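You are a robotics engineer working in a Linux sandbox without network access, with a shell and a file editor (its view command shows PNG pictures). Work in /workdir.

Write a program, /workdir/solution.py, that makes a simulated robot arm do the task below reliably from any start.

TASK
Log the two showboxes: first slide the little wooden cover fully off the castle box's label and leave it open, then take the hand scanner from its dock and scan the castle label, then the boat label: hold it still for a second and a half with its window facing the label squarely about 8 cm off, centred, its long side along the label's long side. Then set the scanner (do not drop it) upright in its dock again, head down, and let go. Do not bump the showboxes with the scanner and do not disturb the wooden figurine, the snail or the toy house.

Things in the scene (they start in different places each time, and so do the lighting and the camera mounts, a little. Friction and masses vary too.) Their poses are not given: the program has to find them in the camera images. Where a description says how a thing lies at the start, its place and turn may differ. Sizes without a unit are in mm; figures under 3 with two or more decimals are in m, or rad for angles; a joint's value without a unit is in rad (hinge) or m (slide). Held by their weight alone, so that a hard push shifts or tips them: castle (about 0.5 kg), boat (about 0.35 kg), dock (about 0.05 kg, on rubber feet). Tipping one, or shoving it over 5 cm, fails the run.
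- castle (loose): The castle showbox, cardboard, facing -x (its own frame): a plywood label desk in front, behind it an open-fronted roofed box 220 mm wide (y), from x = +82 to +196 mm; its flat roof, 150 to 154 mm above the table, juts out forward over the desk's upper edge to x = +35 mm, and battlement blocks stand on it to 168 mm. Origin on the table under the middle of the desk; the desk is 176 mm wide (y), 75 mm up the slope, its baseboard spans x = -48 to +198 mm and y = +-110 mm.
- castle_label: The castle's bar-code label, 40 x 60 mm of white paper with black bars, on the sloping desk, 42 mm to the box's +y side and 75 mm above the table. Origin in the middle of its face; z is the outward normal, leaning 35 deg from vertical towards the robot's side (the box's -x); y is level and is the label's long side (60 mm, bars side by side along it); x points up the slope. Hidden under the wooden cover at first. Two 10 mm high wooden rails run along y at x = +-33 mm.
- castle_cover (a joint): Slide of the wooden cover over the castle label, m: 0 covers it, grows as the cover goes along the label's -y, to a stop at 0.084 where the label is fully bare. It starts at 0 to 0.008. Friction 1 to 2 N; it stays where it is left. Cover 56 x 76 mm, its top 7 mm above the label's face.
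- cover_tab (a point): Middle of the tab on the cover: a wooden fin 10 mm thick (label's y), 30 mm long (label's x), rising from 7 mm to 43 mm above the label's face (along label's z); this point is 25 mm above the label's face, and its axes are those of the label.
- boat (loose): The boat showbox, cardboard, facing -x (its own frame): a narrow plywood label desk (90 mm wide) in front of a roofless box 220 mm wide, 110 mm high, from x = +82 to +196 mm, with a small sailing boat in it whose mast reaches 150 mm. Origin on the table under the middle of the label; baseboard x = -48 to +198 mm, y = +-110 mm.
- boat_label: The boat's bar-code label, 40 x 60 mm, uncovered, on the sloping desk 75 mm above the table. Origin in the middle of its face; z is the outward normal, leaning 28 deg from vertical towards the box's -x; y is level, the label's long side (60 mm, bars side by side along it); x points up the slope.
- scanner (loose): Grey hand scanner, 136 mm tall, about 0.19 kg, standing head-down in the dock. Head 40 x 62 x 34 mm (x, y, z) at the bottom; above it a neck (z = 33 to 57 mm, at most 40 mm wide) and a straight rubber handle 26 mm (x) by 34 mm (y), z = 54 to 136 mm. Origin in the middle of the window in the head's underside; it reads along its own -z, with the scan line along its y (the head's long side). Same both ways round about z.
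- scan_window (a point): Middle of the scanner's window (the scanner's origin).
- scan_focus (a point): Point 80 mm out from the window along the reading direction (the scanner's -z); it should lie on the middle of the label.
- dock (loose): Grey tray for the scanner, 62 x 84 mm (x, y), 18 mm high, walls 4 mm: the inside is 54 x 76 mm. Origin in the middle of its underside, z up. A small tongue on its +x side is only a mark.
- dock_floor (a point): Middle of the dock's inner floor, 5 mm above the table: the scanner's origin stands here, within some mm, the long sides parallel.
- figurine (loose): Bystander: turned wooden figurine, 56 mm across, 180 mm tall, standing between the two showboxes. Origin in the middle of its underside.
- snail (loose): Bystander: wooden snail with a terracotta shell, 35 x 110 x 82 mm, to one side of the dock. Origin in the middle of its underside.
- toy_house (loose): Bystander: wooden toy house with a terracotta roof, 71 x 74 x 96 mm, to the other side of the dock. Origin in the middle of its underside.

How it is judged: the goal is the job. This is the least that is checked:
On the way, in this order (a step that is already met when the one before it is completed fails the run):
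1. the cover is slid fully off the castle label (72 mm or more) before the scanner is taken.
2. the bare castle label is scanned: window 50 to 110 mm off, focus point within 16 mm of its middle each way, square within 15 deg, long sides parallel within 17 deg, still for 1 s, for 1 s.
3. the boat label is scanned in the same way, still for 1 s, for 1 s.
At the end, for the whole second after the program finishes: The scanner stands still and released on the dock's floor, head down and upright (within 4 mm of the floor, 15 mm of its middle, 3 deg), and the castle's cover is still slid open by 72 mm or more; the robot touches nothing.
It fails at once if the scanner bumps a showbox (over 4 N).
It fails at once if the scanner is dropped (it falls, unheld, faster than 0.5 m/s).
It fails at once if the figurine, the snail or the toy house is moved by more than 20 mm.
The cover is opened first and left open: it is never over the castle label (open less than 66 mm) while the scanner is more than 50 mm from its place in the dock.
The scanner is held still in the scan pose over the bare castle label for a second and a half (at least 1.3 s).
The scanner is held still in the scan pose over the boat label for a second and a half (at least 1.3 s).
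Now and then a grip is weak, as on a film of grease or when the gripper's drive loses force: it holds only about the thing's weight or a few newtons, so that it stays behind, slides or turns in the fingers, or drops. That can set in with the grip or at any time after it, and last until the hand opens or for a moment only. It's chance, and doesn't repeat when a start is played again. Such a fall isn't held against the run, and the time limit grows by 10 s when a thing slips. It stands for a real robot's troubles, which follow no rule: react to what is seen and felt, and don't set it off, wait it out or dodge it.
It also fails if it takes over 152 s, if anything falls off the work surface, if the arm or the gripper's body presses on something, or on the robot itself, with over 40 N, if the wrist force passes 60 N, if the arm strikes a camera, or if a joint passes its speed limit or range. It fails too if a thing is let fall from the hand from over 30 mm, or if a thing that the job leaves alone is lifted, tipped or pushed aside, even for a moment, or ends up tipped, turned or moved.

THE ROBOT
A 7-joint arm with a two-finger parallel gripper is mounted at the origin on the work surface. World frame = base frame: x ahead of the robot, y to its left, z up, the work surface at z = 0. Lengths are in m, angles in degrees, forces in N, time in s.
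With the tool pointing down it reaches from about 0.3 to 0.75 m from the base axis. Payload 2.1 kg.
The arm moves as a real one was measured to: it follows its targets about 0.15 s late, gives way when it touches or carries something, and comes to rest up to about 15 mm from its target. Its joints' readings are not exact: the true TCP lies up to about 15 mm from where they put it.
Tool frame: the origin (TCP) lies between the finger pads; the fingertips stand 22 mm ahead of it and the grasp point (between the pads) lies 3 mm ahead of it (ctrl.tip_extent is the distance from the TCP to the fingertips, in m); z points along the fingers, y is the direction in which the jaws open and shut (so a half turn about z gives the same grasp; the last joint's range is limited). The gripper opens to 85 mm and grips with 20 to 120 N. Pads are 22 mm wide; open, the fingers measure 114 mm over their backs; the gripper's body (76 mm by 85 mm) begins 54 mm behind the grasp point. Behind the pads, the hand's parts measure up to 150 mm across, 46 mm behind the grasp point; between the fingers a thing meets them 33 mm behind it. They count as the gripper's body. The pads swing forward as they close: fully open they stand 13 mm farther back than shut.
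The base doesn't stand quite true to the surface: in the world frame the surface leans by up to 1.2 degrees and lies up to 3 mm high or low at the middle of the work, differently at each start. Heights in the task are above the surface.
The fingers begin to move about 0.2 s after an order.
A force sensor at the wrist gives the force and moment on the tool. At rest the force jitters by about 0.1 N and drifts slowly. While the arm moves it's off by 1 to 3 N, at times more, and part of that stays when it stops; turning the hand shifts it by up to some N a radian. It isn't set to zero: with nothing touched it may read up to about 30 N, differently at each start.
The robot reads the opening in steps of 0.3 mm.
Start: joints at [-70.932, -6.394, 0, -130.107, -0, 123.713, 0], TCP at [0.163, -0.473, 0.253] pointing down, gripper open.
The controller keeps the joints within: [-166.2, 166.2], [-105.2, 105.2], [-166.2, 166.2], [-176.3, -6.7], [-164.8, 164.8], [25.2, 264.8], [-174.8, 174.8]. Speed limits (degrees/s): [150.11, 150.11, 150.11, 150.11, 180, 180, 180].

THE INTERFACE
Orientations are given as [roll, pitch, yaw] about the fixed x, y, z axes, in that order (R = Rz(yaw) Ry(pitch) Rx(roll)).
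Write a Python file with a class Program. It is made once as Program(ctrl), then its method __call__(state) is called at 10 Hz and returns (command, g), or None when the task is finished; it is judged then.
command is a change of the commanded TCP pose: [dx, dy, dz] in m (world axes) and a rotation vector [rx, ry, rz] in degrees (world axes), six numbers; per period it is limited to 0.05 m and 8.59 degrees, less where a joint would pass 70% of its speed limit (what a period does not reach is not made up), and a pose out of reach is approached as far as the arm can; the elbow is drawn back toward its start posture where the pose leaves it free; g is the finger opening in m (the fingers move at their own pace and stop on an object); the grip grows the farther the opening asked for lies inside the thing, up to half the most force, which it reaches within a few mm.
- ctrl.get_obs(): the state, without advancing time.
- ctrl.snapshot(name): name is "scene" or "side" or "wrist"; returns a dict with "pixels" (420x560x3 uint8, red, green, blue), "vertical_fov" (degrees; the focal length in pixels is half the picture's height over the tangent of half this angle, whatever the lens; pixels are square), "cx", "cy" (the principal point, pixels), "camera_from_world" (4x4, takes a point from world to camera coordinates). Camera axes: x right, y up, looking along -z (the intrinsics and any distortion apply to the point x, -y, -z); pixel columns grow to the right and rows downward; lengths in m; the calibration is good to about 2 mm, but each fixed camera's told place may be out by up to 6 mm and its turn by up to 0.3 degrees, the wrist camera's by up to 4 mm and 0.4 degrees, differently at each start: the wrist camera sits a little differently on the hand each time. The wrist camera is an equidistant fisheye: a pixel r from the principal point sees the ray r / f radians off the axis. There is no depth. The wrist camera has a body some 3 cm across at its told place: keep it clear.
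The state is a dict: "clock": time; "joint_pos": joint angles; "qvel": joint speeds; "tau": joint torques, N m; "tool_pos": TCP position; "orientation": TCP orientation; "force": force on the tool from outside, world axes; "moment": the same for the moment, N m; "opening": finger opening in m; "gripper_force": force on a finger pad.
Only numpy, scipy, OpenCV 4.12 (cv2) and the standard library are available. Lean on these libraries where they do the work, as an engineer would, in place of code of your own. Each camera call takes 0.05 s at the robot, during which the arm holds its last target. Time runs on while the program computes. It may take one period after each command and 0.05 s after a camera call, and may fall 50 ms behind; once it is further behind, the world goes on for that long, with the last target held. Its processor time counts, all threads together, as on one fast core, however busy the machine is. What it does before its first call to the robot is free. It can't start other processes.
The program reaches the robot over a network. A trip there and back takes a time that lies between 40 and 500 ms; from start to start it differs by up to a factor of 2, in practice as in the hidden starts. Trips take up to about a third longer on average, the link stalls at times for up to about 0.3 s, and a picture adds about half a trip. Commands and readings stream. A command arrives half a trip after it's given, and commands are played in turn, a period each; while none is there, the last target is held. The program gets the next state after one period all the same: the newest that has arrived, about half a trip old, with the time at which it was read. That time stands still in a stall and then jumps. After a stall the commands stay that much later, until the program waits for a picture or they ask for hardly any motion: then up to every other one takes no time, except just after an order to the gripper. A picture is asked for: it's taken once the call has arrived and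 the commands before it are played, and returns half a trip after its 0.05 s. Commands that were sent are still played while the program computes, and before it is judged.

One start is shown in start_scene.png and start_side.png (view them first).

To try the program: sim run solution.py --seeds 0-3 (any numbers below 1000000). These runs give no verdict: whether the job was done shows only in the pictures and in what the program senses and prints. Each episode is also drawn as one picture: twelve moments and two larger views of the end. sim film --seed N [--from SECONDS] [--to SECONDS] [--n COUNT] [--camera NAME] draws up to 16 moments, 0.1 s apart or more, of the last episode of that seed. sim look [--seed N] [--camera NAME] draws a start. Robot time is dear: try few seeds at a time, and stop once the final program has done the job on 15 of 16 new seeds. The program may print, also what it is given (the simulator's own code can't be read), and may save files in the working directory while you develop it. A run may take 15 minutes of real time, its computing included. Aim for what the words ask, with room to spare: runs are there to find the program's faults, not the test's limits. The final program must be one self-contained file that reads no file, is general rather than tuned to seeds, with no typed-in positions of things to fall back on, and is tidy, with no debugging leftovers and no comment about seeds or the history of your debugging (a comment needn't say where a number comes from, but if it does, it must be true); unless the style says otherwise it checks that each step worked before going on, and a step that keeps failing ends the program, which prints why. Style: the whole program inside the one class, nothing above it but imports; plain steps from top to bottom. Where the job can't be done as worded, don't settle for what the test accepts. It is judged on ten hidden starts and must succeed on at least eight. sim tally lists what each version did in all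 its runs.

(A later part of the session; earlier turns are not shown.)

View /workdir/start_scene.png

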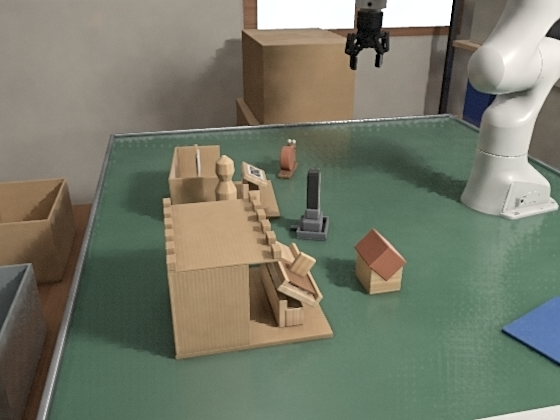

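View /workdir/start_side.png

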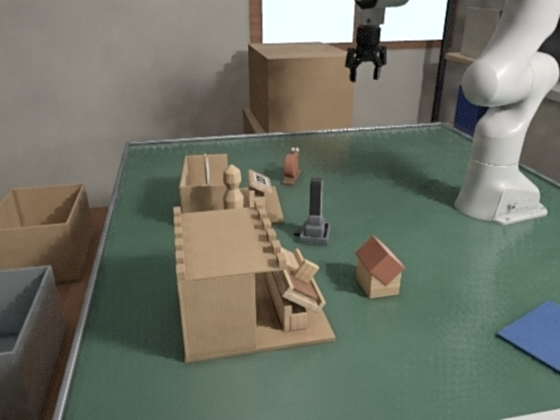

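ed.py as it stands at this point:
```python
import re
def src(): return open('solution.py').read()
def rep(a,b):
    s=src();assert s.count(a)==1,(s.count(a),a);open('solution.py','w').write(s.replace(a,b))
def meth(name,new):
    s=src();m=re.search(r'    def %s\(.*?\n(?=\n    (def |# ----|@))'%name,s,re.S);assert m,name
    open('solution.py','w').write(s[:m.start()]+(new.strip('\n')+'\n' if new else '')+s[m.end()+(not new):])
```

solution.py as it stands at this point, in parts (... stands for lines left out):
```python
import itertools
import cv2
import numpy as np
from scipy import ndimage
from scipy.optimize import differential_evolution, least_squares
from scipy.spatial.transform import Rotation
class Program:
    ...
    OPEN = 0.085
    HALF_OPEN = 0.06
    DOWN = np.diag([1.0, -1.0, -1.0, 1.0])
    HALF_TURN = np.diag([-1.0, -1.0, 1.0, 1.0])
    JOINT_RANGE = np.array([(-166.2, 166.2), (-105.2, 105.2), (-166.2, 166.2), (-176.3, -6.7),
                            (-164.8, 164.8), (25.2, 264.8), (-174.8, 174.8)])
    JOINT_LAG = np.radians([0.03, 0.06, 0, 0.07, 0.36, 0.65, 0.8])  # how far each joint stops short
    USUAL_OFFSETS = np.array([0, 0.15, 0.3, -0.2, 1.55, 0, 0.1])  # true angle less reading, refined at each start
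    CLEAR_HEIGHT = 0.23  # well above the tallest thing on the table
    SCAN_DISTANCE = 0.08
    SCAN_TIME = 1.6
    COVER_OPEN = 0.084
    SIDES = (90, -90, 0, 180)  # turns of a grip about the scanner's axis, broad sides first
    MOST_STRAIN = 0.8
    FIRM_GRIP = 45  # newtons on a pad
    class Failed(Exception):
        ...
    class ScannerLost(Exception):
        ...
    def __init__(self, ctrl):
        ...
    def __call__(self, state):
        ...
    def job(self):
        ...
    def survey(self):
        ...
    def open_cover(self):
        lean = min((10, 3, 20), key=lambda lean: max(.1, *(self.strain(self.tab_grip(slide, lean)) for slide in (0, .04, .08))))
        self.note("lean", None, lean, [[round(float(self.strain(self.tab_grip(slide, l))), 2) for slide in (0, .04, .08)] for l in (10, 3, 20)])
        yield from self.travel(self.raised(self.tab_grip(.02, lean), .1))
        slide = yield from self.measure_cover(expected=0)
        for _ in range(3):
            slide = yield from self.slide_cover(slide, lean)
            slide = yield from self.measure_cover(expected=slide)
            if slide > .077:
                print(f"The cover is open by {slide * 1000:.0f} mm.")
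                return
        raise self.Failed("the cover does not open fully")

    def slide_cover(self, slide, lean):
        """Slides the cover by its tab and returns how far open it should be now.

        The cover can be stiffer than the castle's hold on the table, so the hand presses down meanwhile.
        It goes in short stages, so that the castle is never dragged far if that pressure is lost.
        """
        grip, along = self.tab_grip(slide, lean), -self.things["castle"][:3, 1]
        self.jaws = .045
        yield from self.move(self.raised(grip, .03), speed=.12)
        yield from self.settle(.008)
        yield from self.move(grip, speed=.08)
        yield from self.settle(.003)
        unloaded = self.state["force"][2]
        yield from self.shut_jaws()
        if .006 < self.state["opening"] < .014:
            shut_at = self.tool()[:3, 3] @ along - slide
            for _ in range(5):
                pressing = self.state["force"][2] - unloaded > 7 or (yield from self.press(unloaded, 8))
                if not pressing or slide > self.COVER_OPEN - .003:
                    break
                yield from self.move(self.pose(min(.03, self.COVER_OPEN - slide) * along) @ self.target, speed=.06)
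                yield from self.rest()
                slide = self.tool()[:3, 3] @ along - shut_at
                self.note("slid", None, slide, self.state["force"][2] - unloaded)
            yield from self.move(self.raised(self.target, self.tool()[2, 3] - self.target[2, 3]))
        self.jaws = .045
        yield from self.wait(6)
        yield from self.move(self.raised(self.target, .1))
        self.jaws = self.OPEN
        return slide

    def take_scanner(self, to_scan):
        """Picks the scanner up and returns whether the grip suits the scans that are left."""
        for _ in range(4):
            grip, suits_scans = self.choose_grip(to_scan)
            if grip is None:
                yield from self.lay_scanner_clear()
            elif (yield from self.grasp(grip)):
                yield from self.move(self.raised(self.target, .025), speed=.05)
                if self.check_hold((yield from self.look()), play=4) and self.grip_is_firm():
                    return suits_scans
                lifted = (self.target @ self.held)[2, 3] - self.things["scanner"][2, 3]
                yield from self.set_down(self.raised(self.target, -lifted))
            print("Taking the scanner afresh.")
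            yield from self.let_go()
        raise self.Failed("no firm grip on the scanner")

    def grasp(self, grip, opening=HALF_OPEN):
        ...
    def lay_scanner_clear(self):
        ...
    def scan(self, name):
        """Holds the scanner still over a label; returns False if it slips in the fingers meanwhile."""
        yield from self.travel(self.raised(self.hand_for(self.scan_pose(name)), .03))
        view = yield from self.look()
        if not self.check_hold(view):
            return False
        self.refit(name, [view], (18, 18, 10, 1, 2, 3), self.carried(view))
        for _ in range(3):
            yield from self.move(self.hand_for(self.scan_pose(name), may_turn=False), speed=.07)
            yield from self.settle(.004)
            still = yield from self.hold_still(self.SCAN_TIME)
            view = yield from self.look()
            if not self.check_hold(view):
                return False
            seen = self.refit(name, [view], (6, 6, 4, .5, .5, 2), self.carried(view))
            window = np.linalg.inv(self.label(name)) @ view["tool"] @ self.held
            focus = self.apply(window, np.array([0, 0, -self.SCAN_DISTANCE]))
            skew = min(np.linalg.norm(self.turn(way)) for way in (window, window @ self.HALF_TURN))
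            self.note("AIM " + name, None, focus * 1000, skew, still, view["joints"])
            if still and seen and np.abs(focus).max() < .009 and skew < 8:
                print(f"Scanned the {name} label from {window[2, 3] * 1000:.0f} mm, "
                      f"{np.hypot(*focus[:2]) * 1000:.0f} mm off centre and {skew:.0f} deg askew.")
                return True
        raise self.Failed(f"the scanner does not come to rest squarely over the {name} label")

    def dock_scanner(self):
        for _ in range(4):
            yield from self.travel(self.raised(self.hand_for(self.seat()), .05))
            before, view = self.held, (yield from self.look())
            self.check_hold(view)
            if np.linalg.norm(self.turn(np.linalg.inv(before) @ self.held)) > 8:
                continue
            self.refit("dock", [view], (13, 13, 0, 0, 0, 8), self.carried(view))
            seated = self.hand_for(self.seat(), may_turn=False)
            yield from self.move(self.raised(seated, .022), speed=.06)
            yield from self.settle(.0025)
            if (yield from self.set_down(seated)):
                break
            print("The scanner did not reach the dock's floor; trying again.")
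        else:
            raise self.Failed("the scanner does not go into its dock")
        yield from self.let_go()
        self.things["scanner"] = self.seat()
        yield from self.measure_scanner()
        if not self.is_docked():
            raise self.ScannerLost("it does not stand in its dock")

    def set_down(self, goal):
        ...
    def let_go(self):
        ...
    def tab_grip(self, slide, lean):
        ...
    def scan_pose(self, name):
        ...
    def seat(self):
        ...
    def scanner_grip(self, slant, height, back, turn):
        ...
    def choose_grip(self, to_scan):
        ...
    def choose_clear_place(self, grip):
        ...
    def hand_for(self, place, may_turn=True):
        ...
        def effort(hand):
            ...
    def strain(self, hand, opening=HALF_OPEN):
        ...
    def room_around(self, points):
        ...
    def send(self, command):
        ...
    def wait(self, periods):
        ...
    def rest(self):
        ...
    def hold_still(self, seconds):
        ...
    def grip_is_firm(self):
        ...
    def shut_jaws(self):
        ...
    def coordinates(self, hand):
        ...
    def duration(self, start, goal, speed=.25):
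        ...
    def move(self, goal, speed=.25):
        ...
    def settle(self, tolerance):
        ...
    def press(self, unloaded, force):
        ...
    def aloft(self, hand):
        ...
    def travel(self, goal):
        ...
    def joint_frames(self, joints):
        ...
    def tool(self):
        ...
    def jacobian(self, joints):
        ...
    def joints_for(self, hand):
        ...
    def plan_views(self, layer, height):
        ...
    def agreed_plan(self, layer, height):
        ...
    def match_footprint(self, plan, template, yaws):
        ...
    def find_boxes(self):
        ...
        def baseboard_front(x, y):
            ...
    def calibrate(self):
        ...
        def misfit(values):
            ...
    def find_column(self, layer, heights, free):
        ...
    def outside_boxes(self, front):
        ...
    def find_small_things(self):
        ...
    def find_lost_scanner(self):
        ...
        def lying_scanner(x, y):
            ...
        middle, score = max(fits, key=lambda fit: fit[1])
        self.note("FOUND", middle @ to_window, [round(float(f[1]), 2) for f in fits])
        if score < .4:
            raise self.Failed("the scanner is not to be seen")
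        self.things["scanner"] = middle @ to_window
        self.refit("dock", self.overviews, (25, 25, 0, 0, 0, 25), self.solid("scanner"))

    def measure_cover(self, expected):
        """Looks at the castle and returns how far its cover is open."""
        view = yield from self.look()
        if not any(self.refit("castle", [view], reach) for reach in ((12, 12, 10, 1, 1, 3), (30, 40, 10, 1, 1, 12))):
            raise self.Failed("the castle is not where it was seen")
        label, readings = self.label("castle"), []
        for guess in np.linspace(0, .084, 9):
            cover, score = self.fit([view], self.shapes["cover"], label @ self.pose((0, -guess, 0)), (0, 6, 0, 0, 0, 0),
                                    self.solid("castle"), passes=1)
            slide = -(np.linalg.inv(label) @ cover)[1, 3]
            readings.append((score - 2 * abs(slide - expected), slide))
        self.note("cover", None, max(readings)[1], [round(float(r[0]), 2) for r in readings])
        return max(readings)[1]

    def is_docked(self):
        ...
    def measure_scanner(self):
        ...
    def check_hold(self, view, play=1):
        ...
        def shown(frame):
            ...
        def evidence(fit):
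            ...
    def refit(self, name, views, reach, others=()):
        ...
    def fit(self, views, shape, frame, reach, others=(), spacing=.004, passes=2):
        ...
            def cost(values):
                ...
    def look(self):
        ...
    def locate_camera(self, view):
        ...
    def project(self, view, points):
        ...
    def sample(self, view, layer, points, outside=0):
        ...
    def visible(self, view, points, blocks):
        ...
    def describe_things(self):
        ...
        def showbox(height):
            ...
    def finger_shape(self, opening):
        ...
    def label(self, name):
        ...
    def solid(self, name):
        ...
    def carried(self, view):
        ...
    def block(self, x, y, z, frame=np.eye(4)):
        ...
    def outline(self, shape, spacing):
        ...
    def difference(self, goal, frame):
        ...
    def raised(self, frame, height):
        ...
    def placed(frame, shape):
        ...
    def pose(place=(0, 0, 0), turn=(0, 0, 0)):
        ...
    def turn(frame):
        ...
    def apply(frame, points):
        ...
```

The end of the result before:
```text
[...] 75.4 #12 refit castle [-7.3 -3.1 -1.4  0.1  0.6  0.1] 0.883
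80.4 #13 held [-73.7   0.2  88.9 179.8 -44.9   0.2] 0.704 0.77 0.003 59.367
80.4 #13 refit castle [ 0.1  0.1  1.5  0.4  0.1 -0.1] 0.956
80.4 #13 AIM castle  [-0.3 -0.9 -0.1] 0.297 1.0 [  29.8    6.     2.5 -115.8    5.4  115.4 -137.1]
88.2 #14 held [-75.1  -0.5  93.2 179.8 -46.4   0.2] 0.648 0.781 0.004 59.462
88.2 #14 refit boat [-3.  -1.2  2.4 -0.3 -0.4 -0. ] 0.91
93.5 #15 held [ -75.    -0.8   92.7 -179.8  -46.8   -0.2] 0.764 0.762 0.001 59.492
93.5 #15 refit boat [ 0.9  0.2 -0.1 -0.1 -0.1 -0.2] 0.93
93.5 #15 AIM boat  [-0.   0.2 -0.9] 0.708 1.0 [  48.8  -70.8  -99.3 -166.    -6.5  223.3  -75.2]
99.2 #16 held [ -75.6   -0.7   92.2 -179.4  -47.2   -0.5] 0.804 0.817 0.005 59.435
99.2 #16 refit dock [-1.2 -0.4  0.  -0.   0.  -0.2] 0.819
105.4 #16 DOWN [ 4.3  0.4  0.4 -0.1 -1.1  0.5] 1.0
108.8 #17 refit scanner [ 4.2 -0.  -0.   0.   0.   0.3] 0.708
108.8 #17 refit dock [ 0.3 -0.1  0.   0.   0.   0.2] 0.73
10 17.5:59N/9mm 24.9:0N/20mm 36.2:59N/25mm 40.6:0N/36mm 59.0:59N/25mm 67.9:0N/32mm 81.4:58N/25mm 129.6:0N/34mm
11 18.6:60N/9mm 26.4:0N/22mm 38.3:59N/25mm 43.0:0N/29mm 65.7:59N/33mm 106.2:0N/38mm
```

```bash
cd /workdir; python3 - <<'E'
from ed import *
rep("self.measure_cover(expected=0)","self.measure_cover(expected=0, at_most=.008)")
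rep("def measure_cover(self, expected):","def measure_cover(self, expected, at_most=COVER_OPEN):")
rep("np.linspace(0, .084, 9)","np.linspace(0, at_most, 9)")
rep("np.abs(focus).max() < .009","np.hypot(*focus[:2]) < .008 and abs(focus[2]) < .01")
rep("        for _ in range(3):\n            yield from self.move(self.hand_for(self.scan_pose","        for _ in range(4):\n            yield from self.move(self.hand_for(self.scan_pose")
E
cp solution.py work.py; grep -v "self.note(" work.py > solution.py; python3 -m pyflakes solution.py 2>/dev/null; awk 'length>125{print FILENAME": "FNR": "length}' solution.py; cat solution.py | head -420
```

```bash
cd /workdir; sleep 1; tail -n +421 solution.py
```

```text
solution.py: 105: 128
solution.py: 306: 127
solution.py: 526: 129
solution.py: 575: 129
solution.py: 576: 130
solution.py: 579: 135
solution.py: 630: 137
solution.py: 706: 127
import itertools

import cv2
import numpy as np
from scipy import ndimage
from scipy.optimize import differential_evolution, least_squares
from scipy.spatial.transform import Rotation


class Program:
    """Opens the castle's cover, scans both labels and puts the scanner back in its dock.

    The job is the generator `job`, which yields one command per period. Poses are 4x4 frames
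    in metres, angles are in degrees, and shapes are lists of blocks written in millimetres.
    """

    OPEN = 0.085
    HALF_OPEN = 0.06
    DOWN = np.diag([1.0, -1.0, -1.0, 1.0])
    HALF_TURN = np.diag([-1.0, -1.0, 1.0, 1.0])
    JOINT_RANGE = np.array([(-166.2, 166.2), (-105.2, 105.2), (-166.2, 166.2), (-176.3, -6.7),
                            (-164.8, 164.8), (25.2, 264.8), (-174.8, 174.8)])
    JOINT_LAG = np.radians([0.03, 0.06, 0, 0.07, 0.36, 0.65, 0.8])  # how far each joint stops short
    USUAL_OFFSETS = np.array([0, 0.15, 0.3, -0.2, 1.55, 0, 0.1])  # true angle less reading, refined at each start
    CLEAR_HEIGHT = 0.23  # well above the tallest thing on the table
    SCAN_DISTANCE = 0.08
    SCAN_TIME = 1.6
    COVER_OPEN = 0.084
    SIDES = (90, -90, 0, 180)  # turns of a grip about the scanner's axis, broad sides first
    MOST_STRAIN = 0.8
    FIRM_GRIP = 45  # newtons on a pad

    class Failed(Exception):
        """A step keeps failing, so the job ends."""

    class ScannerLost(Exception):
        """The scanner is neither in the hand nor where it should stand."""

    def __init__(self, ctrl):
        cv2.setNumThreads(1)
        self.ctrl = ctrl
        self.describe_things()
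        self.state = ctrl.get_obs()
        self.start_joints = np.array(self.state["joint_pos"])
        self.joint_offsets = self.USUAL_OFFSETS
        self.mount_error = np.eye(4)
        self.table = np.eye(4)
        self.things = {}
        self.overviews = []
        self.target = self.tool()  # where the commands sent so far should bring the tool
        self.target_joints = self.start_joints
        self.joint_lead = np.zeros(7)
        self.jaws = self.OPEN
        self.held = None  # the scanner's pose in the tool frame while it is carried
        self.steps = self.job()

    def __call__(self, state):
        self.state = state
        try:
            return next(self.steps, None)
        except self.Failed as reason:
            print("Stopped:", reason)
            return None

    # ---- The job ----

    def job(self):
        yield from self.survey()
        self.find_boxes()
        self.calibrate()
        self.find_small_things()
        yield from self.open_cover()

        # With a grip that slips or doesn't suit the scans, the scanner is docked and taken afresh.
        to_scan = ["castle", "boat"]
        for _ in range(5):
            try:
                good_grip = yield from self.take_scanner(to_scan)
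                while to_scan and good_grip:
                    good_grip = yield from self.scan(to_scan[0])
                    if good_grip:
                        to_scan.pop(0)
                yield from self.dock_scanner()
            except self.ScannerLost as reason:
                print("Looking for the scanner:", reason)
                self.held = None
                yield from self.survey()
                self.find_lost_scanner()
            if not to_scan and self.is_docked():
                print("Done: the scanner stands in its dock.")
                return
        raise self.Failed("the scanner keeps slipping or getting lost")

    def survey(self):
        """Takes three pictures from high above the work area."""
        stations = [((.42, -.22, .45), 18), ((.48, 0, .5), 9), ((.42, .22, .45), 18)]
        yield from self.move(self.aloft(self.target))
        self.jaws = self.OPEN
        self.overviews = []
        for place, lean in stations if self.target[1, 3] < 0 else reversed(stations):
            yield from self.move(self.pose(place, (0, -lean, 0)) @ self.DOWN, speed=.35)
            self.overviews.append((yield from self.look()))

    def open_cover(self):
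        lean = min((10, 3, 20), key=lambda lean: max(.1, *(self.strain(self.tab_grip(slide, lean)) for slide in (0, .04, .08))))
        yield from self.travel(self.raised(self.tab_grip(.02, lean), .1))
        slide = yield from self.measure_cover(expected=0, at_most=.008)
        for _ in range(3):
            slide = yield from self.slide_cover(slide, lean)
            slide = yield from self.measure_cover(expected=slide)
            if slide > .077:
                print(f"The cover is open by {slide * 1000:.0f} mm.")
                return
        raise self.Failed("the cover does not open fully")

    def slide_cover(self, slide, lean):
        """Slides the cover by its tab and returns how far open it should be now.

        The cover can be stiffer than the castle's hold on the table, so the hand presses down meanwhile.
        It goes in short stages, so that the castle is never dragged far if that pressure is lost.
        """
        grip, along = self.tab_grip(slide, lean), -self.things["castle"][:3, 1]
        self.jaws = .045
        yield from self.move(self.raised(grip, .03), speed=.12)
        yield from self.settle(.008)
        yield from self.move(grip, speed=.08)
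        yield from self.settle(.003)
        unloaded = self.state["force"][2]
        yield from self.shut_jaws()
        if .006 < self.state["opening"] < .014:
            shut_at = self.tool()[:3, 3] @ along - slide
            for _ in range(5):
                pressing = self.state["force"][2] - unloaded > 7 or (yield from self.press(unloaded, 8))
                if not pressing or slide > self.COVER_OPEN - .003:
                    break
                yield from self.move(self.pose(min(.03, self.COVER_OPEN - slide) * along) @ self.target, speed=.06)
                yield from self.rest()
                slide = self.tool()[:3, 3] @ along - shut_at
            yield from self.move(self.raised(self.target, self.tool()[2, 3] - self.target[2, 3]))
        self.jaws = .045
        yield from self.wait(6)
        yield from self.move(self.raised(self.target, .1))
        self.jaws = self.OPEN
        return slide

    def take_scanner(self, to_scan):
        """Picks the scanner up and returns whether the grip suits the scans that are left."""
        for _ in range(4):
            grip, suits_scans = self.choose_grip(to_scan)
            if grip is None:
                yield from self.lay_scanner_clear()
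            elif (yield from self.grasp(grip)):
                yield from self.move(self.raised(self.target, .025), speed=.05)
                if self.check_hold((yield from self.look()), play=4) and self.grip_is_firm():
                    return suits_scans
                lifted = (self.target @ self.held)[2, 3] - self.things["scanner"][2, 3]
                yield from self.set_down(self.raised(self.target, -lifted))
            print("Taking the scanner afresh.")
            yield from self.let_go()
        raise self.Failed("no firm grip on the scanner")

    def grasp(self, grip, opening=HALF_OPEN):
        """Shuts the fingers on the scanner; returns whether they hold it firmly."""
        self.jaws = self.OPEN
        yield from self.travel(self.raised(self.things["scanner"] @ grip, .065))
        yield from self.measure_scanner()
        self.jaws = opening
        yield from self.move(self.things["scanner"] @ grip, speed=.08)
        yield from self.settle(.0025)
        error = np.linalg.inv(self.tool()) @ self.things["scanner"] @ grip
        yield from self.shut_jaws()
        if not (.02 < self.state["opening"] < opening - .015 and self.grip_is_firm()):
            return False
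        # The pads centre the handle and turn it flat against them; the rest of the error stays.
        self.held = self.pose(error[:3, 3] * (1, 0, 1), self.turn(error) * (0, 1, 0)) @ np.linalg.inv(grip)
        return True

    def lay_scanner_clear(self):
        """Lifts a fallen scanner by its handle or head and lays it where there is room for a better grip."""
        holds = (.08, self.HALF_OPEN), (.12, self.HALF_OPEN), (.018, self.HALF_OPEN), (.018, self.OPEN)
        options = [(self.scanner_grip(slant, height, .016, turn), opening)
                   for (height, opening), slant, turn in itertools.product(holds, (-90, 90, -70, 70, -115, 115), self.SIDES)
                   if height > .05 or opening == self.OPEN or abs(turn) == 90]
        strains = [self.strain(self.things["scanner"] @ grip, opening) for grip, opening in options]
        grip, opening = options[np.argmin(strains)]
        if min(strains) > self.MOST_STRAIN:
            raise self.Failed("the scanner lies where the hand cannot take it safely")
        place = self.choose_clear_place(grip)
        if (yield from self.grasp(grip, opening)):
            hand = place @ np.linalg.inv(self.held)
            yield from self.travel(self.raised(hand, .02))
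            yield from self.settle(.01)
            if not (yield from self.set_down(hand)):
                raise self.Failed("the scanner cannot be laid on the table")
            self.things["scanner"] = self.tool() @ self.held

    def scan(self, name):
        """Holds the scanner still over a label; returns False if it slips in the fingers meanwhile."""
        yield from self.travel(self.raised(self.hand_for(self.scan_pose(name)), .03))
        view = yield from self.look()
        if not self.check_hold(view):
            return False
        self.refit(name, [view], (18, 18, 10, 1, 2, 3), self.carried(view))
        for _ in range(4):
            yield from self.move(self.hand_for(self.scan_pose(name), may_turn=False), speed=.07)
            yield from self.settle(.004)
            still = yield from self.hold_still(self.SCAN_TIME)
            view = yield from self.look()
            if not self.check_hold(view):
                return False
            seen = self.refit(name, [view], (6, 6, 4, .5, .5, 2), self.carried(view))
            window = np.linalg.inv(self.label(name)) @ view["tool"] @ self.held
            focus = self.apply(window, np.array([0, 0, -self.SCAN_DISTANCE]))
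            skew = min(np.linalg.norm(self.turn(way)) for way in (window, window @ self.HALF_TURN))
            if still and seen and np.hypot(*focus[:2]) < .008 and abs(focus[2]) < .01 and skew < 8:
                print(f"Scanned the {name} label from {window[2, 3] * 1000:.0f} mm, "
                      f"{np.hypot(*focus[:2]) * 1000:.0f} mm off centre and {skew:.0f} deg askew.")
                return True
        raise self.Failed(f"the scanner does not come to rest squarely over the {name} label")

    def dock_scanner(self):
        for _ in range(4):
            yield from self.travel(self.raised(self.hand_for(self.seat()), .05))
            before, view = self.held, (yield from self.look())
            self.check_hold(view)
            if np.linalg.norm(self.turn(np.linalg.inv(before) @ self.held)) > 8:
                continue
            self.refit("dock", [view], (13, 13, 0, 0, 0, 8), self.carried(view))
            seated = self.hand_for(self.seat(), may_turn=False)
            yield from self.move(self.raised(seated, .022), speed=.06)
            yield from self.settle(.0025)
            if (yield from self.set_down(seated)):
                break
            print("The scanner did not reach the dock's floor; trying again.")
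        else:
            raise self.Failed("the scanner does not go into its dock")
        yield from self.let_go()
        self.things["scanner"] = self.seat()
        yield from self.measure_scanner()
        if not self.is_docked():
            raise self.ScannerLost("it does not stand in its dock")

    def set_down(self, goal):
        """Lowers the scanner until it is borne; returns whether that was at the goal's height."""
        hanging = self.state["force"][2]
        yield from self.move(goal, speed=.035)
        borne = yield from self.press(hanging, 2.5)
        return borne and self.tool()[2, 3] - goal[2, 3] < .008

    def let_go(self):
        self.held = None
        self.jaws = self.HALF_OPEN if self.state["opening"] < .045 else self.OPEN
        yield from self.wait(7)
        yield from self.move(self.raised(self.target, .075), speed=.1)

    # ---- Choosing poses ----

    def tab_grip(self, slide, lean):
        return self.things["castle"] @ self.pose((-.021, .042 - slide, .112), (0, -lean, 0)) @ self.DOWN

    def scan_pose(self, name):
        return self.label(name) @ self.pose((0, 0, self.SCAN_DISTANCE))

    def seat(self):
        return self.things["dock"] @ self.pose((0, 0, .005))

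    def scanner_grip(self, slant, height, back, turn):
        """The tool's pose in the scanner's frame, pointing at this height on its axis from a little way back."""
        return self.pose((0, 0, height), (0, 0, turn)) @ self.pose(turn=(0, slant, 0)) @ self.pose((0, 0, back)) @ self.DOWN

    def choose_grip(self, to_scan):
        """Returns a grip with which the scanner can be docked, or None, and whether it suits the scans too.

        Straight grips on the handle's broad sides come first: there the pads bear the leaning scanner's moment.
        The steep slants are for a scanner lying down. All of them keep its head in the camera's sight.
        """
        holds = [(slant, .114, 0) for slant in (0, -20)]
        holds += [(slant, .105, back) for slant in (-45, -55, -65, -75) for back in (.008, .013, .018)]
        options = []
        for hold, turn in itertools.product(holds, self.SIDES):
            grip = self.scanner_grip(*hold, turn)
            picking = self.strain(self.things["scanner"] @ grip)
            if picking >= self.MOST_STRAIN:
                continue
            docking, *scanning = [min(self.strain(place @ grip), self.strain(place @ self.HALF_TURN @ grip))
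                                  for place in (self.seat(), *map(self.scan_pose, to_scan))]
            worst = max(picking, docking, *scanning)
            if worst < .1:
                return grip, True
            if docking < self.MOST_STRAIN:
                suits_scans = worst < self.MOST_STRAIN
                cost = abs(hold[0]) / 150 + (worst if suits_scans else 2 + max(picking, docking))
                options.append((cost, grip, suits_scans))
        return min(options, key=lambda option: option[0])[1:] if options else (None, False)

    def choose_clear_place(self, grip):
        """The handiest pose on the table for the lying scanner from which a half-slanted grip can take it."""
        lying = np.linalg.inv(self.table) @ self.things["scanner"]
        points, _ = self.outline(self.shapes["scanner"], .01)
        lying[:3, 3] -= (*(lying @ grip)[:2, 3], self.apply(lying, points)[:, 2].min())
        places = [self.table @ self.pose((x, y, 0), (0, 0, yaw)) @ lying
                  for x in np.arange(.34, .65, .06) for y in np.arange(-.48, .49, .06) for yaw in range(0, 360, 30)]
        slanted = [self.scanner_grip(-45, .105, .018, turn) for turn in self.SIDES]
        for place in sorted(places, key=lambda place: self.duration(self.things["scanner"] @ grip, place @ grip)):
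            if (min(self.room_around(self.apply(place, points))) > 1
                    and any(self.strain(place @ next_grip) < .15 for next_grip in slanted) and self.strain(place @ grip) < .3):
                return place
        raise self.Failed("there is no clear place to lay the fallen scanner")

    def hand_for(self, place, may_turn=True):
        """The tool pose that brings the carried scanner to a place, whichever way round is easier."""
        def effort(hand):
            swing = np.linalg.norm(self.turn(hand @ self.DOWN) - self.turn(self.target @ self.DOWN))
            return swing / 1000 + (self.strain(hand) if may_turn else 0)

        hand = min((way @ np.linalg.inv(self.held) for way in (place, place @ self.HALF_TURN)), key=effort)
        if self.strain(hand) > 1.2:
            raise self.Failed("as the scanner now lies in the fingers, the hand has no room to bring it further")
        return hand

    def strain(self, hand, opening=HALF_OPEN):
        """0 for a tool pose with room to spare; 1 or more at a joint limit, out of reach or in a collision."""
        points = self.apply(hand, self.hand_points[opening])
        room = [self.apply(np.linalg.inv(self.table), points)[:, 2].min() / .004, *self.room_around(points)]
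        joints = self.joints_for(hand) if min(room) > -.5 else None
        if joints is None:
            return 10
        margins = np.minimum(joints - self.JOINT_RANGE[:, 0], self.JOINT_RANGE[:, 1] - joints)
        return (np.maximum(0, 1 - np.r_[room, margins / (15, 15, 15, 12, 15, 15, 30)]) ** 2).sum()

    def room_around(self, points):
        """The points' distance from each obstacle as a share of the wanted one, which is less over flat boards."""
        return [(np.abs(self.apply(np.linalg.inv(centre), points)) - half).max(1).min() / min(.02, 2 * half[2])
                for name, shape in self.obstacles.items() for centre, half in self.placed(self.things[name], shape)]

    # ---- Moving the arm ----

    def send(self, command):
        yield command, self.jaws
        if self.held is not None and self.state["opening"] < .012:
            raise self.ScannerLost("it slipped out of the fingers")

    def wait(self, periods):
        for _ in range(periods):
            yield from self.send(np.zeros(6))

    def rest(self):
        """Waits for the commands on their way to be played and for the tool to stop."""
        yield from self.wait(7)
        for _ in range(15):
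            speed = self.jacobian(self.state["joint_pos"]) @ np.radians(self.state["qvel"])
            if np.linalg.norm(speed[:3]) < .003:
                return
            yield from self.wait(1)

    def hold_still(self, seconds):
        """Returns True once the tool has stayed within a millimetre for this long."""
        place, since = self.tool()[:3, 3], self.state["clock"]
        for _ in range(60):
            yield from self.wait(1)
            if np.linalg.norm(self.tool()[:3, 3] - place) > .001:
                place, since = self.tool()[:3, 3], self.state["clock"]
            if self.state["clock"] - since >= seconds:
                return True
        return False

    def grip_is_firm(self):
        return self.state["gripper_force"] > self.FIRM_GRIP

    def shut_jaws(self):
        self.jaws = 0
        for _ in range(20):
            yield from self.wait(1)
            if self.grip_is_firm():
                break
        yield from self.wait(2)

    def coordinates(self, hand):
        """Place and turn from pointing down: a straight line in these never winds the wrist the wrong way round."""
        return np.r_[hand[:3, 3], self.turn(hand @ self.DOWN)]

    def duration(self, start, goal, speed=.25):
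        change = self.coordinates(goal) - self.coordinates(start)
        return max(np.linalg.norm(change[:3]) / speed, np.linalg.norm(change[3:]) / 70)

    def move(self, goal, speed=.25):
        """Moves smoothly in a straight line, leading each joint by as much as it will stop short."""
        start = self.coordinates(self.target)
        change = self.coordinates(goal) - start
        seconds = self.duration(self.target, goal, speed)
        if seconds < 1e-6:
            return
        for share in np.linspace(0, 1, int(15 * seconds) + 4)[1:]:
            target = self.pose(*np.split(start + change * share ** 2 * (3 - 2 * share), 2)) @ self.DOWN
            step = self.difference(target, self.target)
            jacobian = self.jacobian(self.target_joints)
            joint_step = np.linalg.pinv(jacobian, rcond=.01) @ step
            lead = np.clip(self.joint_lead + 4 * joint_step, -self.JOINT_LAG, self.JOINT_LAG)
            step += jacobian @ (lead - self.joint_lead)
            self.target, self.target_joints, self.joint_lead = target, self.target_joints + np.degrees(joint_step), lead
            yield from self.send(np.r_[step[:3], np.degrees(step[3:])])

    def settle(self, tolerance):
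        """Makes up for the distance at which the arm comes to rest from its target."""
        goal = self.target
        for corrections_left in (3, 2, 1, 0):
            yield from self.rest()
            self.target, self.target_joints = self.tool(), self.state["joint_pos"]
            if not corrections_left or np.linalg.norm(self.target[:3, 3] - goal[:3, 3]) < tolerance:
                return
            yield from self.move(goal, speed=.08)

    def press(self, unloaded, force):
        """Lowers the target until the tool presses down with this force; the arm gives about 1 mm per newton."""
        for _ in range(4):
            missing = force - (self.state["force"][2] - unloaded)
            yield from self.move(self.raised(self.target, -np.clip(missing + 2, 1, 10) / 1000), speed=.03)
            yield from self.rest()
            if self.state["force"][2] - unloaded > force:
                return True
```

```text
        return False

    def aloft(self, hand):
        """The pose raised, if need be, until the fingers and what they carry clear everything on the table."""
        below = self.ctrl.tip_extent if self.held is None else np.linalg.norm(self.held[:3, 3])
        return self.raised(hand, max(0, self.CLEAR_HEIGHT + below - hand[2, 3]))

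    def travel(self, goal):
        """Goes up, across above everything on the table, and straight down to the goal."""
        change = self.difference(goal, self.target)
        if np.linalg.norm(change[:2]) > .02 or np.linalg.norm(change[3:]) > .2:
            yield from self.move(self.aloft(self.target))
            yield from self.move(self.aloft(goal))
        yield from self.move(goal, speed=.18)

    # ---- The arm's geometry ----

    def joint_frames(self, joints):
        """The frames of the seven joints and, last, of the tool."""
        frames = [np.eye(4)]
        for link, angle in zip(self.links, np.radians([*joints, 0])):
            cos, sin = np.cos(angle), np.sin(angle)
            frames.append(frames[-1] @ link @ [[cos, -sin, 0, 0], [sin, cos, 0, 0], [0, 0, 1, 0], [0, 0, 0, 1]])
        return np.array(frames[1:])

    def tool(self):
        return self.joint_frames(self.state["joint_pos"] + self.joint_offsets)[-1]

    def jacobian(self, joints):
        frames = self.joint_frames(joints)
        axes = frames[:-1, :3, 2]
        return np.c_[np.cross(axes, frames[-1, :3, 3] - frames[:-1, :3, 3]), axes].T

    def joints_for(self, hand):
        """The joint angles for a tool pose, with the elbow drawn toward its start posture; None if out of reach."""
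        heading = np.degrees(np.arctan2(hand[1, 3], hand[0, 3]))
        joints = np.r_[heading, self.start_joints[1:6], heading - self.turn(hand @ self.DOWN)[2]]
        for pull in [.6] * 10 + [0] * 4:
            error = self.difference(hand, self.joint_frames(joints)[-1])
            jacobian, drawn = self.jacobian(joints), pull * np.radians(self.start_joints - joints) * (0, 0, 1, 0, 0, 0, 0)
            step = np.degrees(drawn + np.linalg.pinv(jacobian, rcond=.01) @ (error - jacobian @ drawn))
            joints += step / max(1, np.abs(step).max() / 25)
        return joints if np.linalg.norm(error) < .002 else None

    # ---- Finding things ----

    def plan_views(self, layer, height):
        """Each overview's colour layer as a map of the level at this height; NaN where it is out of the picture."""
        return np.array([self.sample(view, layer, self.grid + (0, 0, height), np.nan) for view in self.overviews])

    def agreed_plan(self, layer, height):
        """Map of the places at this height that have the layer's colour in every overview that shows them."""
        plans = self.plan_views(layer, height)
        return np.where(np.isfinite(plans).sum(0) > 1, np.fmin.reduce(plans), 0)

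    def match_footprint(self, plan, template, yaws):
        """The place and turn at which a template (+1 inside, -1 around, by x and y) best matches a map."""
        x, y = np.mgrid[-50:51, -50:51] * self.cell
        matches = []
        for yaw in np.radians(yaws):
            signs = template(x * np.cos(yaw) + y * np.sin(yaw), y * np.cos(yaw) - x * np.sin(yaw))
            matches.append(cv2.filter2D(plan, -1, (signs > 0) / (signs > 0).sum() - (signs < 0) / (signs < 0).sum()))
        k, i, j = np.unravel_index(np.argmax(matches), np.shape(matches))
        return self.pose(self.grid[i, j], (0, 0, yaws[k]))

    def find_boxes(self):
        """Finds the two baseboards by their colour, then tells the boxes apart by their edges."""
        def baseboard_front(x, y):
            outside = np.maximum(-.048 - x, np.abs(y) - .11)
            return -np.sign(outside) * (outside < .025) * (x < .08)

        floor, fits = self.agreed_plan("wood", 0), []
        for _ in range(2):
            guess = self.match_footprint(floor, baseboard_front, range(-60, 61, 4))
            local = self.apply(np.linalg.inv(guess), self.grid)
            floor[(local[..., 0] > -.06) & (np.abs(local[..., 1]) < .125)] = 0
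            view = min(self.overviews, key=lambda view: abs(view["tool"][1, 3] - guess[1, 3]))
            fits.append([self.fit([view], self.shapes[name], guess, (25, 25, 25, 3, 3, 8), spacing=.01)
                         for name in ("castle", "boat")])
        castle, boat = max((fits[0][0], fits[1][1]), (fits[1][0], fits[0][1]), key=lambda pair: pair[0][1] + pair[1][1])
        self.things.update(castle=castle[0], boat=boat[0])

    def calibrate(self):
        """Finds the joint offsets, camera mount, table lean and box poses that make the overviews agree."""
        names, sightings = ("castle", "boat"), []
        for name in names:
            shape = self.shapes[name]
            for view in self.overviews:
                frame, score = self.fit([view], shape, self.things[name], (25, 25, 25, 3, 3, 3), spacing=.01, passes=3)
                points, _ = self.outline(shape, .02)
                points = points[self.visible(view, self.apply(frame, points), self.placed(frame, shape))]
                if score > .7 and len(points) > 30:
                    sightings.append((view, name, points, self.project(view, self.apply(frame, points))))
            if not any(sighting[1] == name for sighting in sightings):
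                raise self.Failed(f"the {name} showbox is not to be seen")

        def misfit(values):
            offsets, mount, lean, places = np.split(values, (7, 13, 16))
            self.joint_offsets = self.USUAL_OFFSETS + offsets
            self.mount_error = self.pose(mount[:3] / 1000, mount[3:])
            self.table = self.pose((.55, 0, lean[2] / 1000), (*lean[:2], 0)) @ self.pose((-.55, 0, 0))
            for name, (x, y, yaw) in zip(names, places.reshape(2, 3)):
                self.things[name] = self.table @ self.pose((x / 1000, y / 1000, 0), (0, 0, yaw))
            for view in self.overviews:
                self.locate_camera(view)
            pixels = [self.project(view, self.apply(self.things[name], points)) - seen for view, name, points, seen in sightings]
            return np.r_[offsets / .25, mount[:3] / 2, mount[3:] / .15, lean / (.6, .6, 2), np.vstack(pixels).ravel() / 4]

        places = [(*self.things[name][:2, 3] * 1000, self.turn(self.things[name])[2]) for name in names]
        misfit(least_squares(misfit, np.r_[np.zeros(16), np.ravel(places)], loss="soft_l1", x_scale="jac", max_nfev=12).x)

    def find_column(self, layer, heights, free):
        """The free place where a colour stands out most as a narrow upright column, and by how much."""
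        column = np.mean([self.agreed_plan(layer, height) for height in heights], 0)
        column = (cv2.GaussianBlur(column, (0, 0), 3) - cv2.GaussianBlur(column, (0, 0), 9)) * free
        return self.table @ self.pose(self.grid[np.unravel_index(column.argmax(), column.shape)]), column.max()

    def outside_boxes(self, front):
        """Map of the places within reach that lie beside the showboxes or before this x of theirs."""
        free = np.linalg.norm(self.grid, axis=2) < .82
        for name in ("castle", "boat"):
            local = self.apply(np.linalg.inv(self.things[name]), self.grid)
            free &= (local[..., 0] < front) | (np.abs(local[..., 1]) > .125)
        return free

    def find_small_things(self):
        """Finds the docked scanner and the bystanders; the two terracotta toys need not be told apart."""
        free = self.outside_boxes(-.06)
        for name, layer, heights in (("dock", "grey", (.01, .04, .07, .1, .125)),
                                     ("toy", "clay", (.065,)), ("other toy", "clay", (.065,)),
                                     ("figurine", "pale", (.01, .05, .09, .13, .165))):
            self.things[name], strength = self.find_column(layer, heights, free)
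            if strength < .2 and layer != "clay":
                raise self.Failed(f"the {name} is not to be seen")
            free &= np.linalg.norm(self.grid - self.things[name][:3, 3], axis=2) > .07
        fits = [self.fit(self.overviews, self.shapes["docked"], self.things["dock"] @ self.pose(turn=(0, 0, yaw)),
                         (12, 12, 2, 0, 0, 20), spacing=.008) for yaw in range(-75, 90, 30)]
        self.things["dock"], _ = max(fits, key=lambda fit: fit[1])
        self.things["scanner"] = self.seat()

    def find_lost_scanner(self):
        """Finds the scanner standing or lying anywhere, and whatever it may have shifted in its fall."""
        def lying_scanner(x, y):
            outside = np.maximum(np.abs(x) - .068, np.abs(y) - np.where(x < -.034, .026, .016))
            return -np.sign(outside) * (outside < .02)

        for name in ("castle", "boat"):
            self.refit(name, self.overviews, (20, 20, 3, 0, 0, 8))
        free = self.outside_boxes(.08)
        standing, _ = self.find_column("grey", (.04, .07, .1, .125), free)
        grey = np.ma.masked_invalid(self.plan_views("grey", .022)).mean(0).filled(0) * free
        grey[np.linalg.norm(self.grid - self.things["dock"][:3, 3], axis=2) < .055] /= 2
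        lying = self.table @ self.match_footprint(grey, lying_scanner, range(0, 360, 10))
        middles = [standing @ self.pose((0, 0, .072), (0, 0, yaw)) for yaw in (-60, 0, 60)]
        middles += [lying @ self.pose((0, 0, height), (0, 0, end)) @ self.pose(turn=(0, pitch, 0)) @ self.pose(turn=(0, 0, roll))
                    for end in (0, 180) for height, pitch, roll in ((.018, 94, 0), (.027, 98, 90), (.03, 90, 45), (.03, 90, -45))]
        to_window = self.pose((0, 0, -.068))
        shape, boxes = self.placed(to_window, self.shapes["scanner"]), self.solid("castle") + self.solid("boat")
        fits = [self.fit(self.overviews, shape, middle, (12, 12, 14, 14, 14, 30), boxes, spacing=.006, passes=3) for middle in middles]
        middle, score = max(fits, key=lambda fit: fit[1])
        if score < .4:
            raise self.Failed("the scanner is not to be seen")
        self.things["scanner"] = middle @ to_window
        self.refit("dock", self.overviews, (25, 25, 0, 0, 0, 25), self.solid("scanner"))

    def measure_cover(self, expected, at_most=COVER_OPEN):
        """Looks at the castle and returns how far its cover is open."""
        view = yield from self.look()
        if not any(self.refit("castle", [view], reach) for reach in ((12, 12, 10, 1, 1, 3), (30, 40, 10, 1, 1, 12))):
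            raise self.Failed("the castle is not where it was seen")
        label, readings = self.label("castle"), []
        for guess in np.linspace(0, at_most, 9):
            cover, score = self.fit([view], self.shapes["cover"], label @ self.pose((0, -guess, 0)), (0, 6, 0, 0, 0, 0),
                                    self.solid("castle"), passes=1)
            slide = -(np.linalg.inv(label) @ cover)[1, 3]
            readings.append((score - 2 * abs(slide - expected), slide))
        return max(readings)[1]

    def is_docked(self):
        offset = np.linalg.inv(self.seat()) @ self.things["scanner"]
        return (np.abs(offset[:3, 3]) < (.011, .011, .007)).all() and offset[2, 2] > np.cos(np.radians(4))

    def measure_scanner(self):
        """Looks closely at the scanner below the hand."""
        view = yield from self.look()
        if self.is_docked():
            offset = np.linalg.inv(self.seat()) @ self.things["scanner"]
            self.things["scanner"] = self.seat() @ self.pose(offset[:3, 3] * (1, 1, 0), self.turn(offset) * (0, 0, 1))
            seen = self.refit("scanner", [view], (14, 14, 0, 0, 0, 14), self.solid("dock"))
            self.refit("dock", [view], (14, 14, 0, 0, 0, 14), self.solid("scanner"))
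        else:
            seen = self.refit("scanner", [view], (12, 12, 2, 2, 2, 6), self.solid("castle") + self.solid("boat"))
        handle = self.apply(self.things["scanner"], np.linspace((0, 0, .06), (0, 0, .13), 8))
        if not seen or self.sample(view, "grey", handle[None], outside=1).mean() < .7:
            raise self.ScannerLost("it is not where it was expected")

    def check_hold(self, view, play=1):
        """Measures the scanner's pose in the hand; returns False if it has slipped."""
        hand, shape = view["tool"], self.placed(self.held, self.shapes["scanner"])
        points, _ = self.outline(shape, .004)

        def shown(frame):
            return self.visible(view, self.apply(frame, points), self.placed(frame, shape)).sum()

        def evidence(fit):
            """A pose that hides most edges can match by chance, so it counts for less."""
            return fit[1] * min(1, shown(fit[0]) / (.75 * shown(hand) + 1))

        kept = self.fit([view], shape, hand, (play, play, 0, play / 4, play / 2, 0), spacing=.002)
        slips = [self.fit([view], shape, hand @ self.pose(turn=(0, turn, 0)) @ self.pose(-slide * self.held[:3, 2]), (8, 0, 12, 0, 9, 0))
                 for slide in (.006, .028) for turn in (0, -16, 16, -32, 32)]
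        slip = self.fit([view], shape, max(slips, key=evidence)[0], (2, 1, 3, 0, 2, 0), spacing=.002, passes=1)
        best = slip if evidence(slip) > max(evidence(kept) + .12, .4) else kept
        moved = np.linalg.norm(((best[0] - kept[0]) @ self.held)[:3, 3]) > .007
        self.held = np.linalg.inv(hand) @ best[0] @ self.held
        if moved:
            print("The scanner has slipped in the fingers.")
        return not moved and self.state["gripper_force"] > 0

    def refit(self, name, views, reach, others=()):
        """Updates a thing's pose (`reach` is in the table's axes) if it is seen clearly; returns whether it is."""
        spacing = .003 if name in ("scanner", "dock") else .006
        level = self.pose(self.things[name][:3, 3], self.turn(self.table))
        attitude = np.linalg.inv(level) @ self.things[name]
        level, score = self.fit(views, self.placed(attitude, self.shapes[name]), level, reach, others, spacing)
        seen = score > (.4 if name == "scanner" else .5)
        if seen:
            self.things[name] = level @ attitude
        return seen

    def fit(self, views, shape, frame, reach, others=(), spacing=.004, passes=2):
        """Lays a shape's edges on the pictures' edges; returns its pose and how well it matches.

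        The search goes as far as `reach` (mm along, then degrees about, the frame's own axes)
        and narrows with each pass. `others` are blocks that may hide parts of the shape.
        """
        points, directions = self.outline(shape, spacing)
        free = np.flatnonzero(reach)
        for narrowing in range(passes):
            layer = "soft edges" if narrowing == 0 and passes > 1 else "edges"
            world, seen = self.apply(frame, points), []
            for view in views:
                keep = self.visible(view, world, [*self.placed(frame, shape), *others])
                ahead = self.project(view, self.apply(frame, points + .001 * directions))
                across, down = (ahead - self.project(view, world))[keep].T
                angle = 2 * np.arctan2(across, -down)
                if keep.any():
                    seen.append((view, points[keep], np.c_[np.cos(angle), np.sin(angle)]))
            count = sum(len(edge) for _, edge, _ in seen)
            if count < 10:
                return frame, 0

            def cost(values):
                steps = np.zeros((values.shape[1], 6))
                steps[:, free] = values.T
                turns = frame[:3, :3] @ Rotation.from_rotvec(steps[:, 3:], degrees=True).as_matrix()
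                places = self.apply(frame, steps[:, None, :3] / 1000)
                return -sum((self.sample(view, layer, edge @ turns.transpose(0, 2, 1) + places) * facing).sum((1, 2))
                            for view, edge, facing in seen) / count

            bounds = np.outer(np.take(reach, free), (-1, 1)) / 4 ** narrowing
            best = differential_evolution(cost, bounds, x0=np.zeros(len(free)), popsize=14, maxiter=8 * len(free), tol=.002,
                                          recombination=.9, polish=False, vectorized=True, updating="deferred", rng=0)
            step = np.zeros(6)
            step[free] = best.x
            frame = frame @ self.pose(step[:3] / 1000, step[3:])
        return frame, -best.fun

    # ---- The wrist camera ----

    def look(self):
        """Takes a wrist picture at rest and adds its colour layers and edge layers."""
        yield from self.wait(5)
        view = dict(self.ctrl.snapshot("wrist"))
        self.state = self.ctrl.get_obs()
        view.update(joints=np.array(self.state["joint_pos"]), opening=self.state["opening"])
        self.locate_camera(view)
        self.target, self.target_joints = view["tool"], view["joints"]

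        colour = cv2.GaussianBlur(view["pixels"].astype(np.float32), (0, 0), .7)
        red, green, blue = cv2.split(cv2.blur(colour, (3, 3)))
        warmth = (red - green) / (red + green + 20)
        warm = (warmth > .005) & (red > 1.15 * blue + 4)
        clay = warm & (red - green > 1.7 * (green - blue))
        grey = (green - red < 10) & (warmth < .04) & (np.abs(green - blue) < .1 * green + 5) & (green < 175)
        for layer, mask in (("wood", ndimage.binary_fill_holes(warm)), ("clay", clay), ("pale", warm & ~clay), ("grey", grey)):
            view[layer] = mask.astype(np.float32)

        # An edge is stored as a vector at twice its angle, so that light-dark equals dark-light.
        tone = np.sqrt(colour + 15)
        du, dv = cv2.Scharr(tone, -1, 1, 0) / 32, cv2.Scharr(tone, -1, 0, 1) / 32
        uu, uv, vv = (du * du).sum(2), (du * dv).sum(2), (dv * dv).sum(2)
        strength = np.sqrt(uu + vv) + 1e-6
        scale = strength * (cv2.GaussianBlur(strength, (0, 0), 2) + .25)
        view["edges"] = np.dstack([(uu - vv) / scale, 2 * uv / scale])
        view["soft edges"] = cv2.GaussianBlur(view["edges"], (0, 0), 1.5)
        return view

    def locate_camera(self, view):
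        """Corrects the camera's told pose for the joint offsets."""
        mount = np.linalg.inv(view["camera_from_world"] @ self.joint_frames(view["joints"])[-1])
        view["tool"] = self.joint_frames(view["joints"] + self.joint_offsets)[-1]
        view["camera"] = view["tool"] @ mount @ self.mount_error

    def project(self, view, points):
        x, y, z = np.moveaxis(self.apply(self.DOWN @ np.linalg.inv(view["camera"]), points), -1, 0)
        focal = len(view["pixels"]) / 2 / np.tan(np.radians(view["vertical_fov"] / 2))
        radius = np.sqrt(x * x + y * y) + 1e-9
        scale = focal * np.arctan2(radius, z) / radius
        return np.stack([view["cx"] + scale * x, view["cy"] + scale * y], -1)

    def sample(self, view, layer, points, outside=0):
        pixels = self.project(view, points).astype(np.float32)
        return cv2.remap(view[layer], pixels, None, cv2.INTER_LINEAR, borderValue=outside)

    def visible(self, view, points, blocks):
        """Which points are in the picture and hidden neither by the blocks nor by the fingers."""
        pixels = self.project(view, points)
        clear = ((pixels > 0) & (pixels < view["pixels"].shape[1::-1])).all(1)
        for centre, half in blocks + self.placed(view["tool"], self.finger_shape(view["opening"])):
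            local = np.linalg.inv(centre)
            eye = self.apply(local, view["camera"][:3, 3])
            ray = self.apply(local, points) - eye + 1e-12
            low, high = (1e-4 - half - eye) / ray, (half - 1e-4 - eye) / ray
            enter, leave = np.minimum(low, high).max(1), np.maximum(low, high).min(1)
            clear &= (enter > leave) | (enter > 1) | (leave < 0)
        return clear

    # ---- Shapes and frames ----

    def describe_things(self):
        block, pose = self.block, self.pose
        self.links = [pose((a, 0, 0), (twist, 0, 0)) @ pose((0, 0, d)) for a, d, twist in (
            (0, .333, 0), (0, 0, -90), (0, .316, 90), (.0825, 0, 90),
            (-.0825, .384, -90), (0, 0, 90), (.088, 0, 90), (0, .2584, 0))]
        self.cell = .004
        x, y = np.mgrid[.2:.95:self.cell, -.6:.6:self.cell]
        self.grid = np.dstack([x, y, np.zeros_like(x)])

        castle_label, boat_label = pose((0, .042, .075), (0, -35, 0)), pose((0, 0, .075), (0, -28, 0))
        self.labels = {"castle": castle_label, "boat": boat_label}

        def showbox(height):
            return [block((-48, 198), 110, (0, 5)), block((192, 196), 110, (5, height)),
                    block((82, 196), (106, 110), (5, height)), block((82, 196), (-110, -106), (5, height))]

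        # The scanner's edges are rounded, so its blocks are a little smaller than its sizes.
        scanner = [block(19.3, 30.3, (.7, 33.3)), block(14.3, 19.3, (33.3, 56.3)),
                   block(12.3, 16.3, (56.3, 132.5)), block(11, 15, (132.5, 136))]
        dock = [block((27, 31), 42, (0, 18)), block((-31, -27), 42, (0, 18)),
                block(31, (38, 42), (0, 18)), block(31, (-42, -38), (0, 18)), block(27, 38, (0, 5))]
        self.shapes = {
            "castle": showbox(150) + [block((35, 196), 110, (150, 154)),
                                      block(37.5, (-130, 46), (-10, -1), castle_label),
                                      block((29, 37), (-130, 46), (-1, 10), castle_label),
                                      block((-37, -29), (-130, 46), (-1, 10), castle_label)],
            "boat": showbox(110) + [block(30, 45, (-8, -1), boat_label), block(20, 30, (-1, 0), boat_label)],
            "cover": [block(28, 38, (1, 7)), block(15, 5, (7, 43))],
            "scanner": scanner,
            "dock": dock,
            "docked": dock + self.placed(pose((0, 0, .005)), scanner),
        }
        self.obstacles = {
            "castle": [block((-48, 198), 110, (0, 4)), block((35, 198), 110, (0, 168)),
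                       block(37.5, (-130, 46), (-40, 0), castle_label)],
            "boat": [block((-48, 198), 110, (0, 4)), block((82, 198), 110, (0, 150)), block(30, 45, (0, 90))],
            "dock": [block(31, 42, (0, 18))],
            "figurine": [block(26, 26, (0, 180))],
            "toy": [block(55, 55, (0, 96))],
            "other toy": [block(55, 55, (0, 96))],
        }
        body, wrist = block(38, 43, (-150, -51)), block(60, 60, (-330, -150))
        camera = block((-88, -52), (1, 37), (-140, -104))
        hand = [body, wrist, camera, *self.finger_shape(.026)]
        self.hand_points = {opening: self.outline(hand + self.finger_shape(opening), .012)[0]
                            for opening in (self.HALF_OPEN, self.OPEN)}

    def finger_shape(self, opening):
        gap, tip = opening * 500, 22 - 13 * (opening / self.OPEN) ** 2
        shape = [self.block(12, 63 + 12 * opening / self.OPEN, (-80, -38))]
        for side in (-1, 1):
            shape += [self.block(11, (side * gap, side * (gap + 14)), (-30, tip)),
                      self.block(18, (side * (gap + 6), side * (gap + 32)), (-50, tip - 38))]
        return shape

    def label(self, name):
        return self.things[name] @ self.labels[name]

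    def solid(self, name):
        return self.placed(self.things[name], self.shapes[name])

    def carried(self, view):
        return self.placed(view["tool"] @ self.held, self.shapes["scanner"])

    def block(self, x, y, z, frame=np.eye(4)):
        """A block from its span on each axis in mm; a single number means plus and minus that."""
        spans = np.array([(-span, span) if np.isscalar(span) else span for span in (x, y, z)]) / 1000
        return frame @ self.pose(spans.mean(1)), np.ptp(spans, axis=1) / 2

    def outline(self, shape, spacing):
        """Points along all edges of a shape, and the edge's direction at each."""
        points, directions = [], []
        for centre, half in shape:
            for axis in range(3):
                along = np.linspace(-1, 1, 2 * round(2 * half[axis] / spacing) + 1)[1::2]
                unit = np.array(np.meshgrid(along, (-1, 1), (-1, 1))).reshape(3, -1).T
                points.append(self.apply(centre, np.roll(unit, axis, 1) * half))
                directions.append(np.tile(centre[:3, axis], (len(unit), 1)))
        return np.vstack(points), np.vstack(directions)

    def difference(self, goal, frame):
        """The shift (m) and the turn (radians) from a frame to a goal, in world axes."""
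        return np.r_[goal[:3, 3] - frame[:3, 3], np.radians(self.turn(goal @ np.linalg.inv(frame)))]

    def raised(self, frame, height):
        return self.pose((0, 0, height)) @ frame

    @staticmethod
    def placed(frame, shape):
        return [(frame @ centre, half) for centre, half in shape]

    @staticmethod
    def pose(place=(0, 0, 0), turn=(0, 0, 0)):
        frame = np.eye(4)
        frame[:3, :3] = Rotation.from_rotvec(turn, degrees=True).as_matrix()
        frame[:3, 3] = place
        return frame

    @staticmethod
    def turn(frame):
        return Rotation.from_matrix(frame[:3, :3]).as_rotvec(degrees=True)

    @staticmethod
    def apply(frame, points):
        return points @ frame[:3, :3].T + frame[:3, 3]
```

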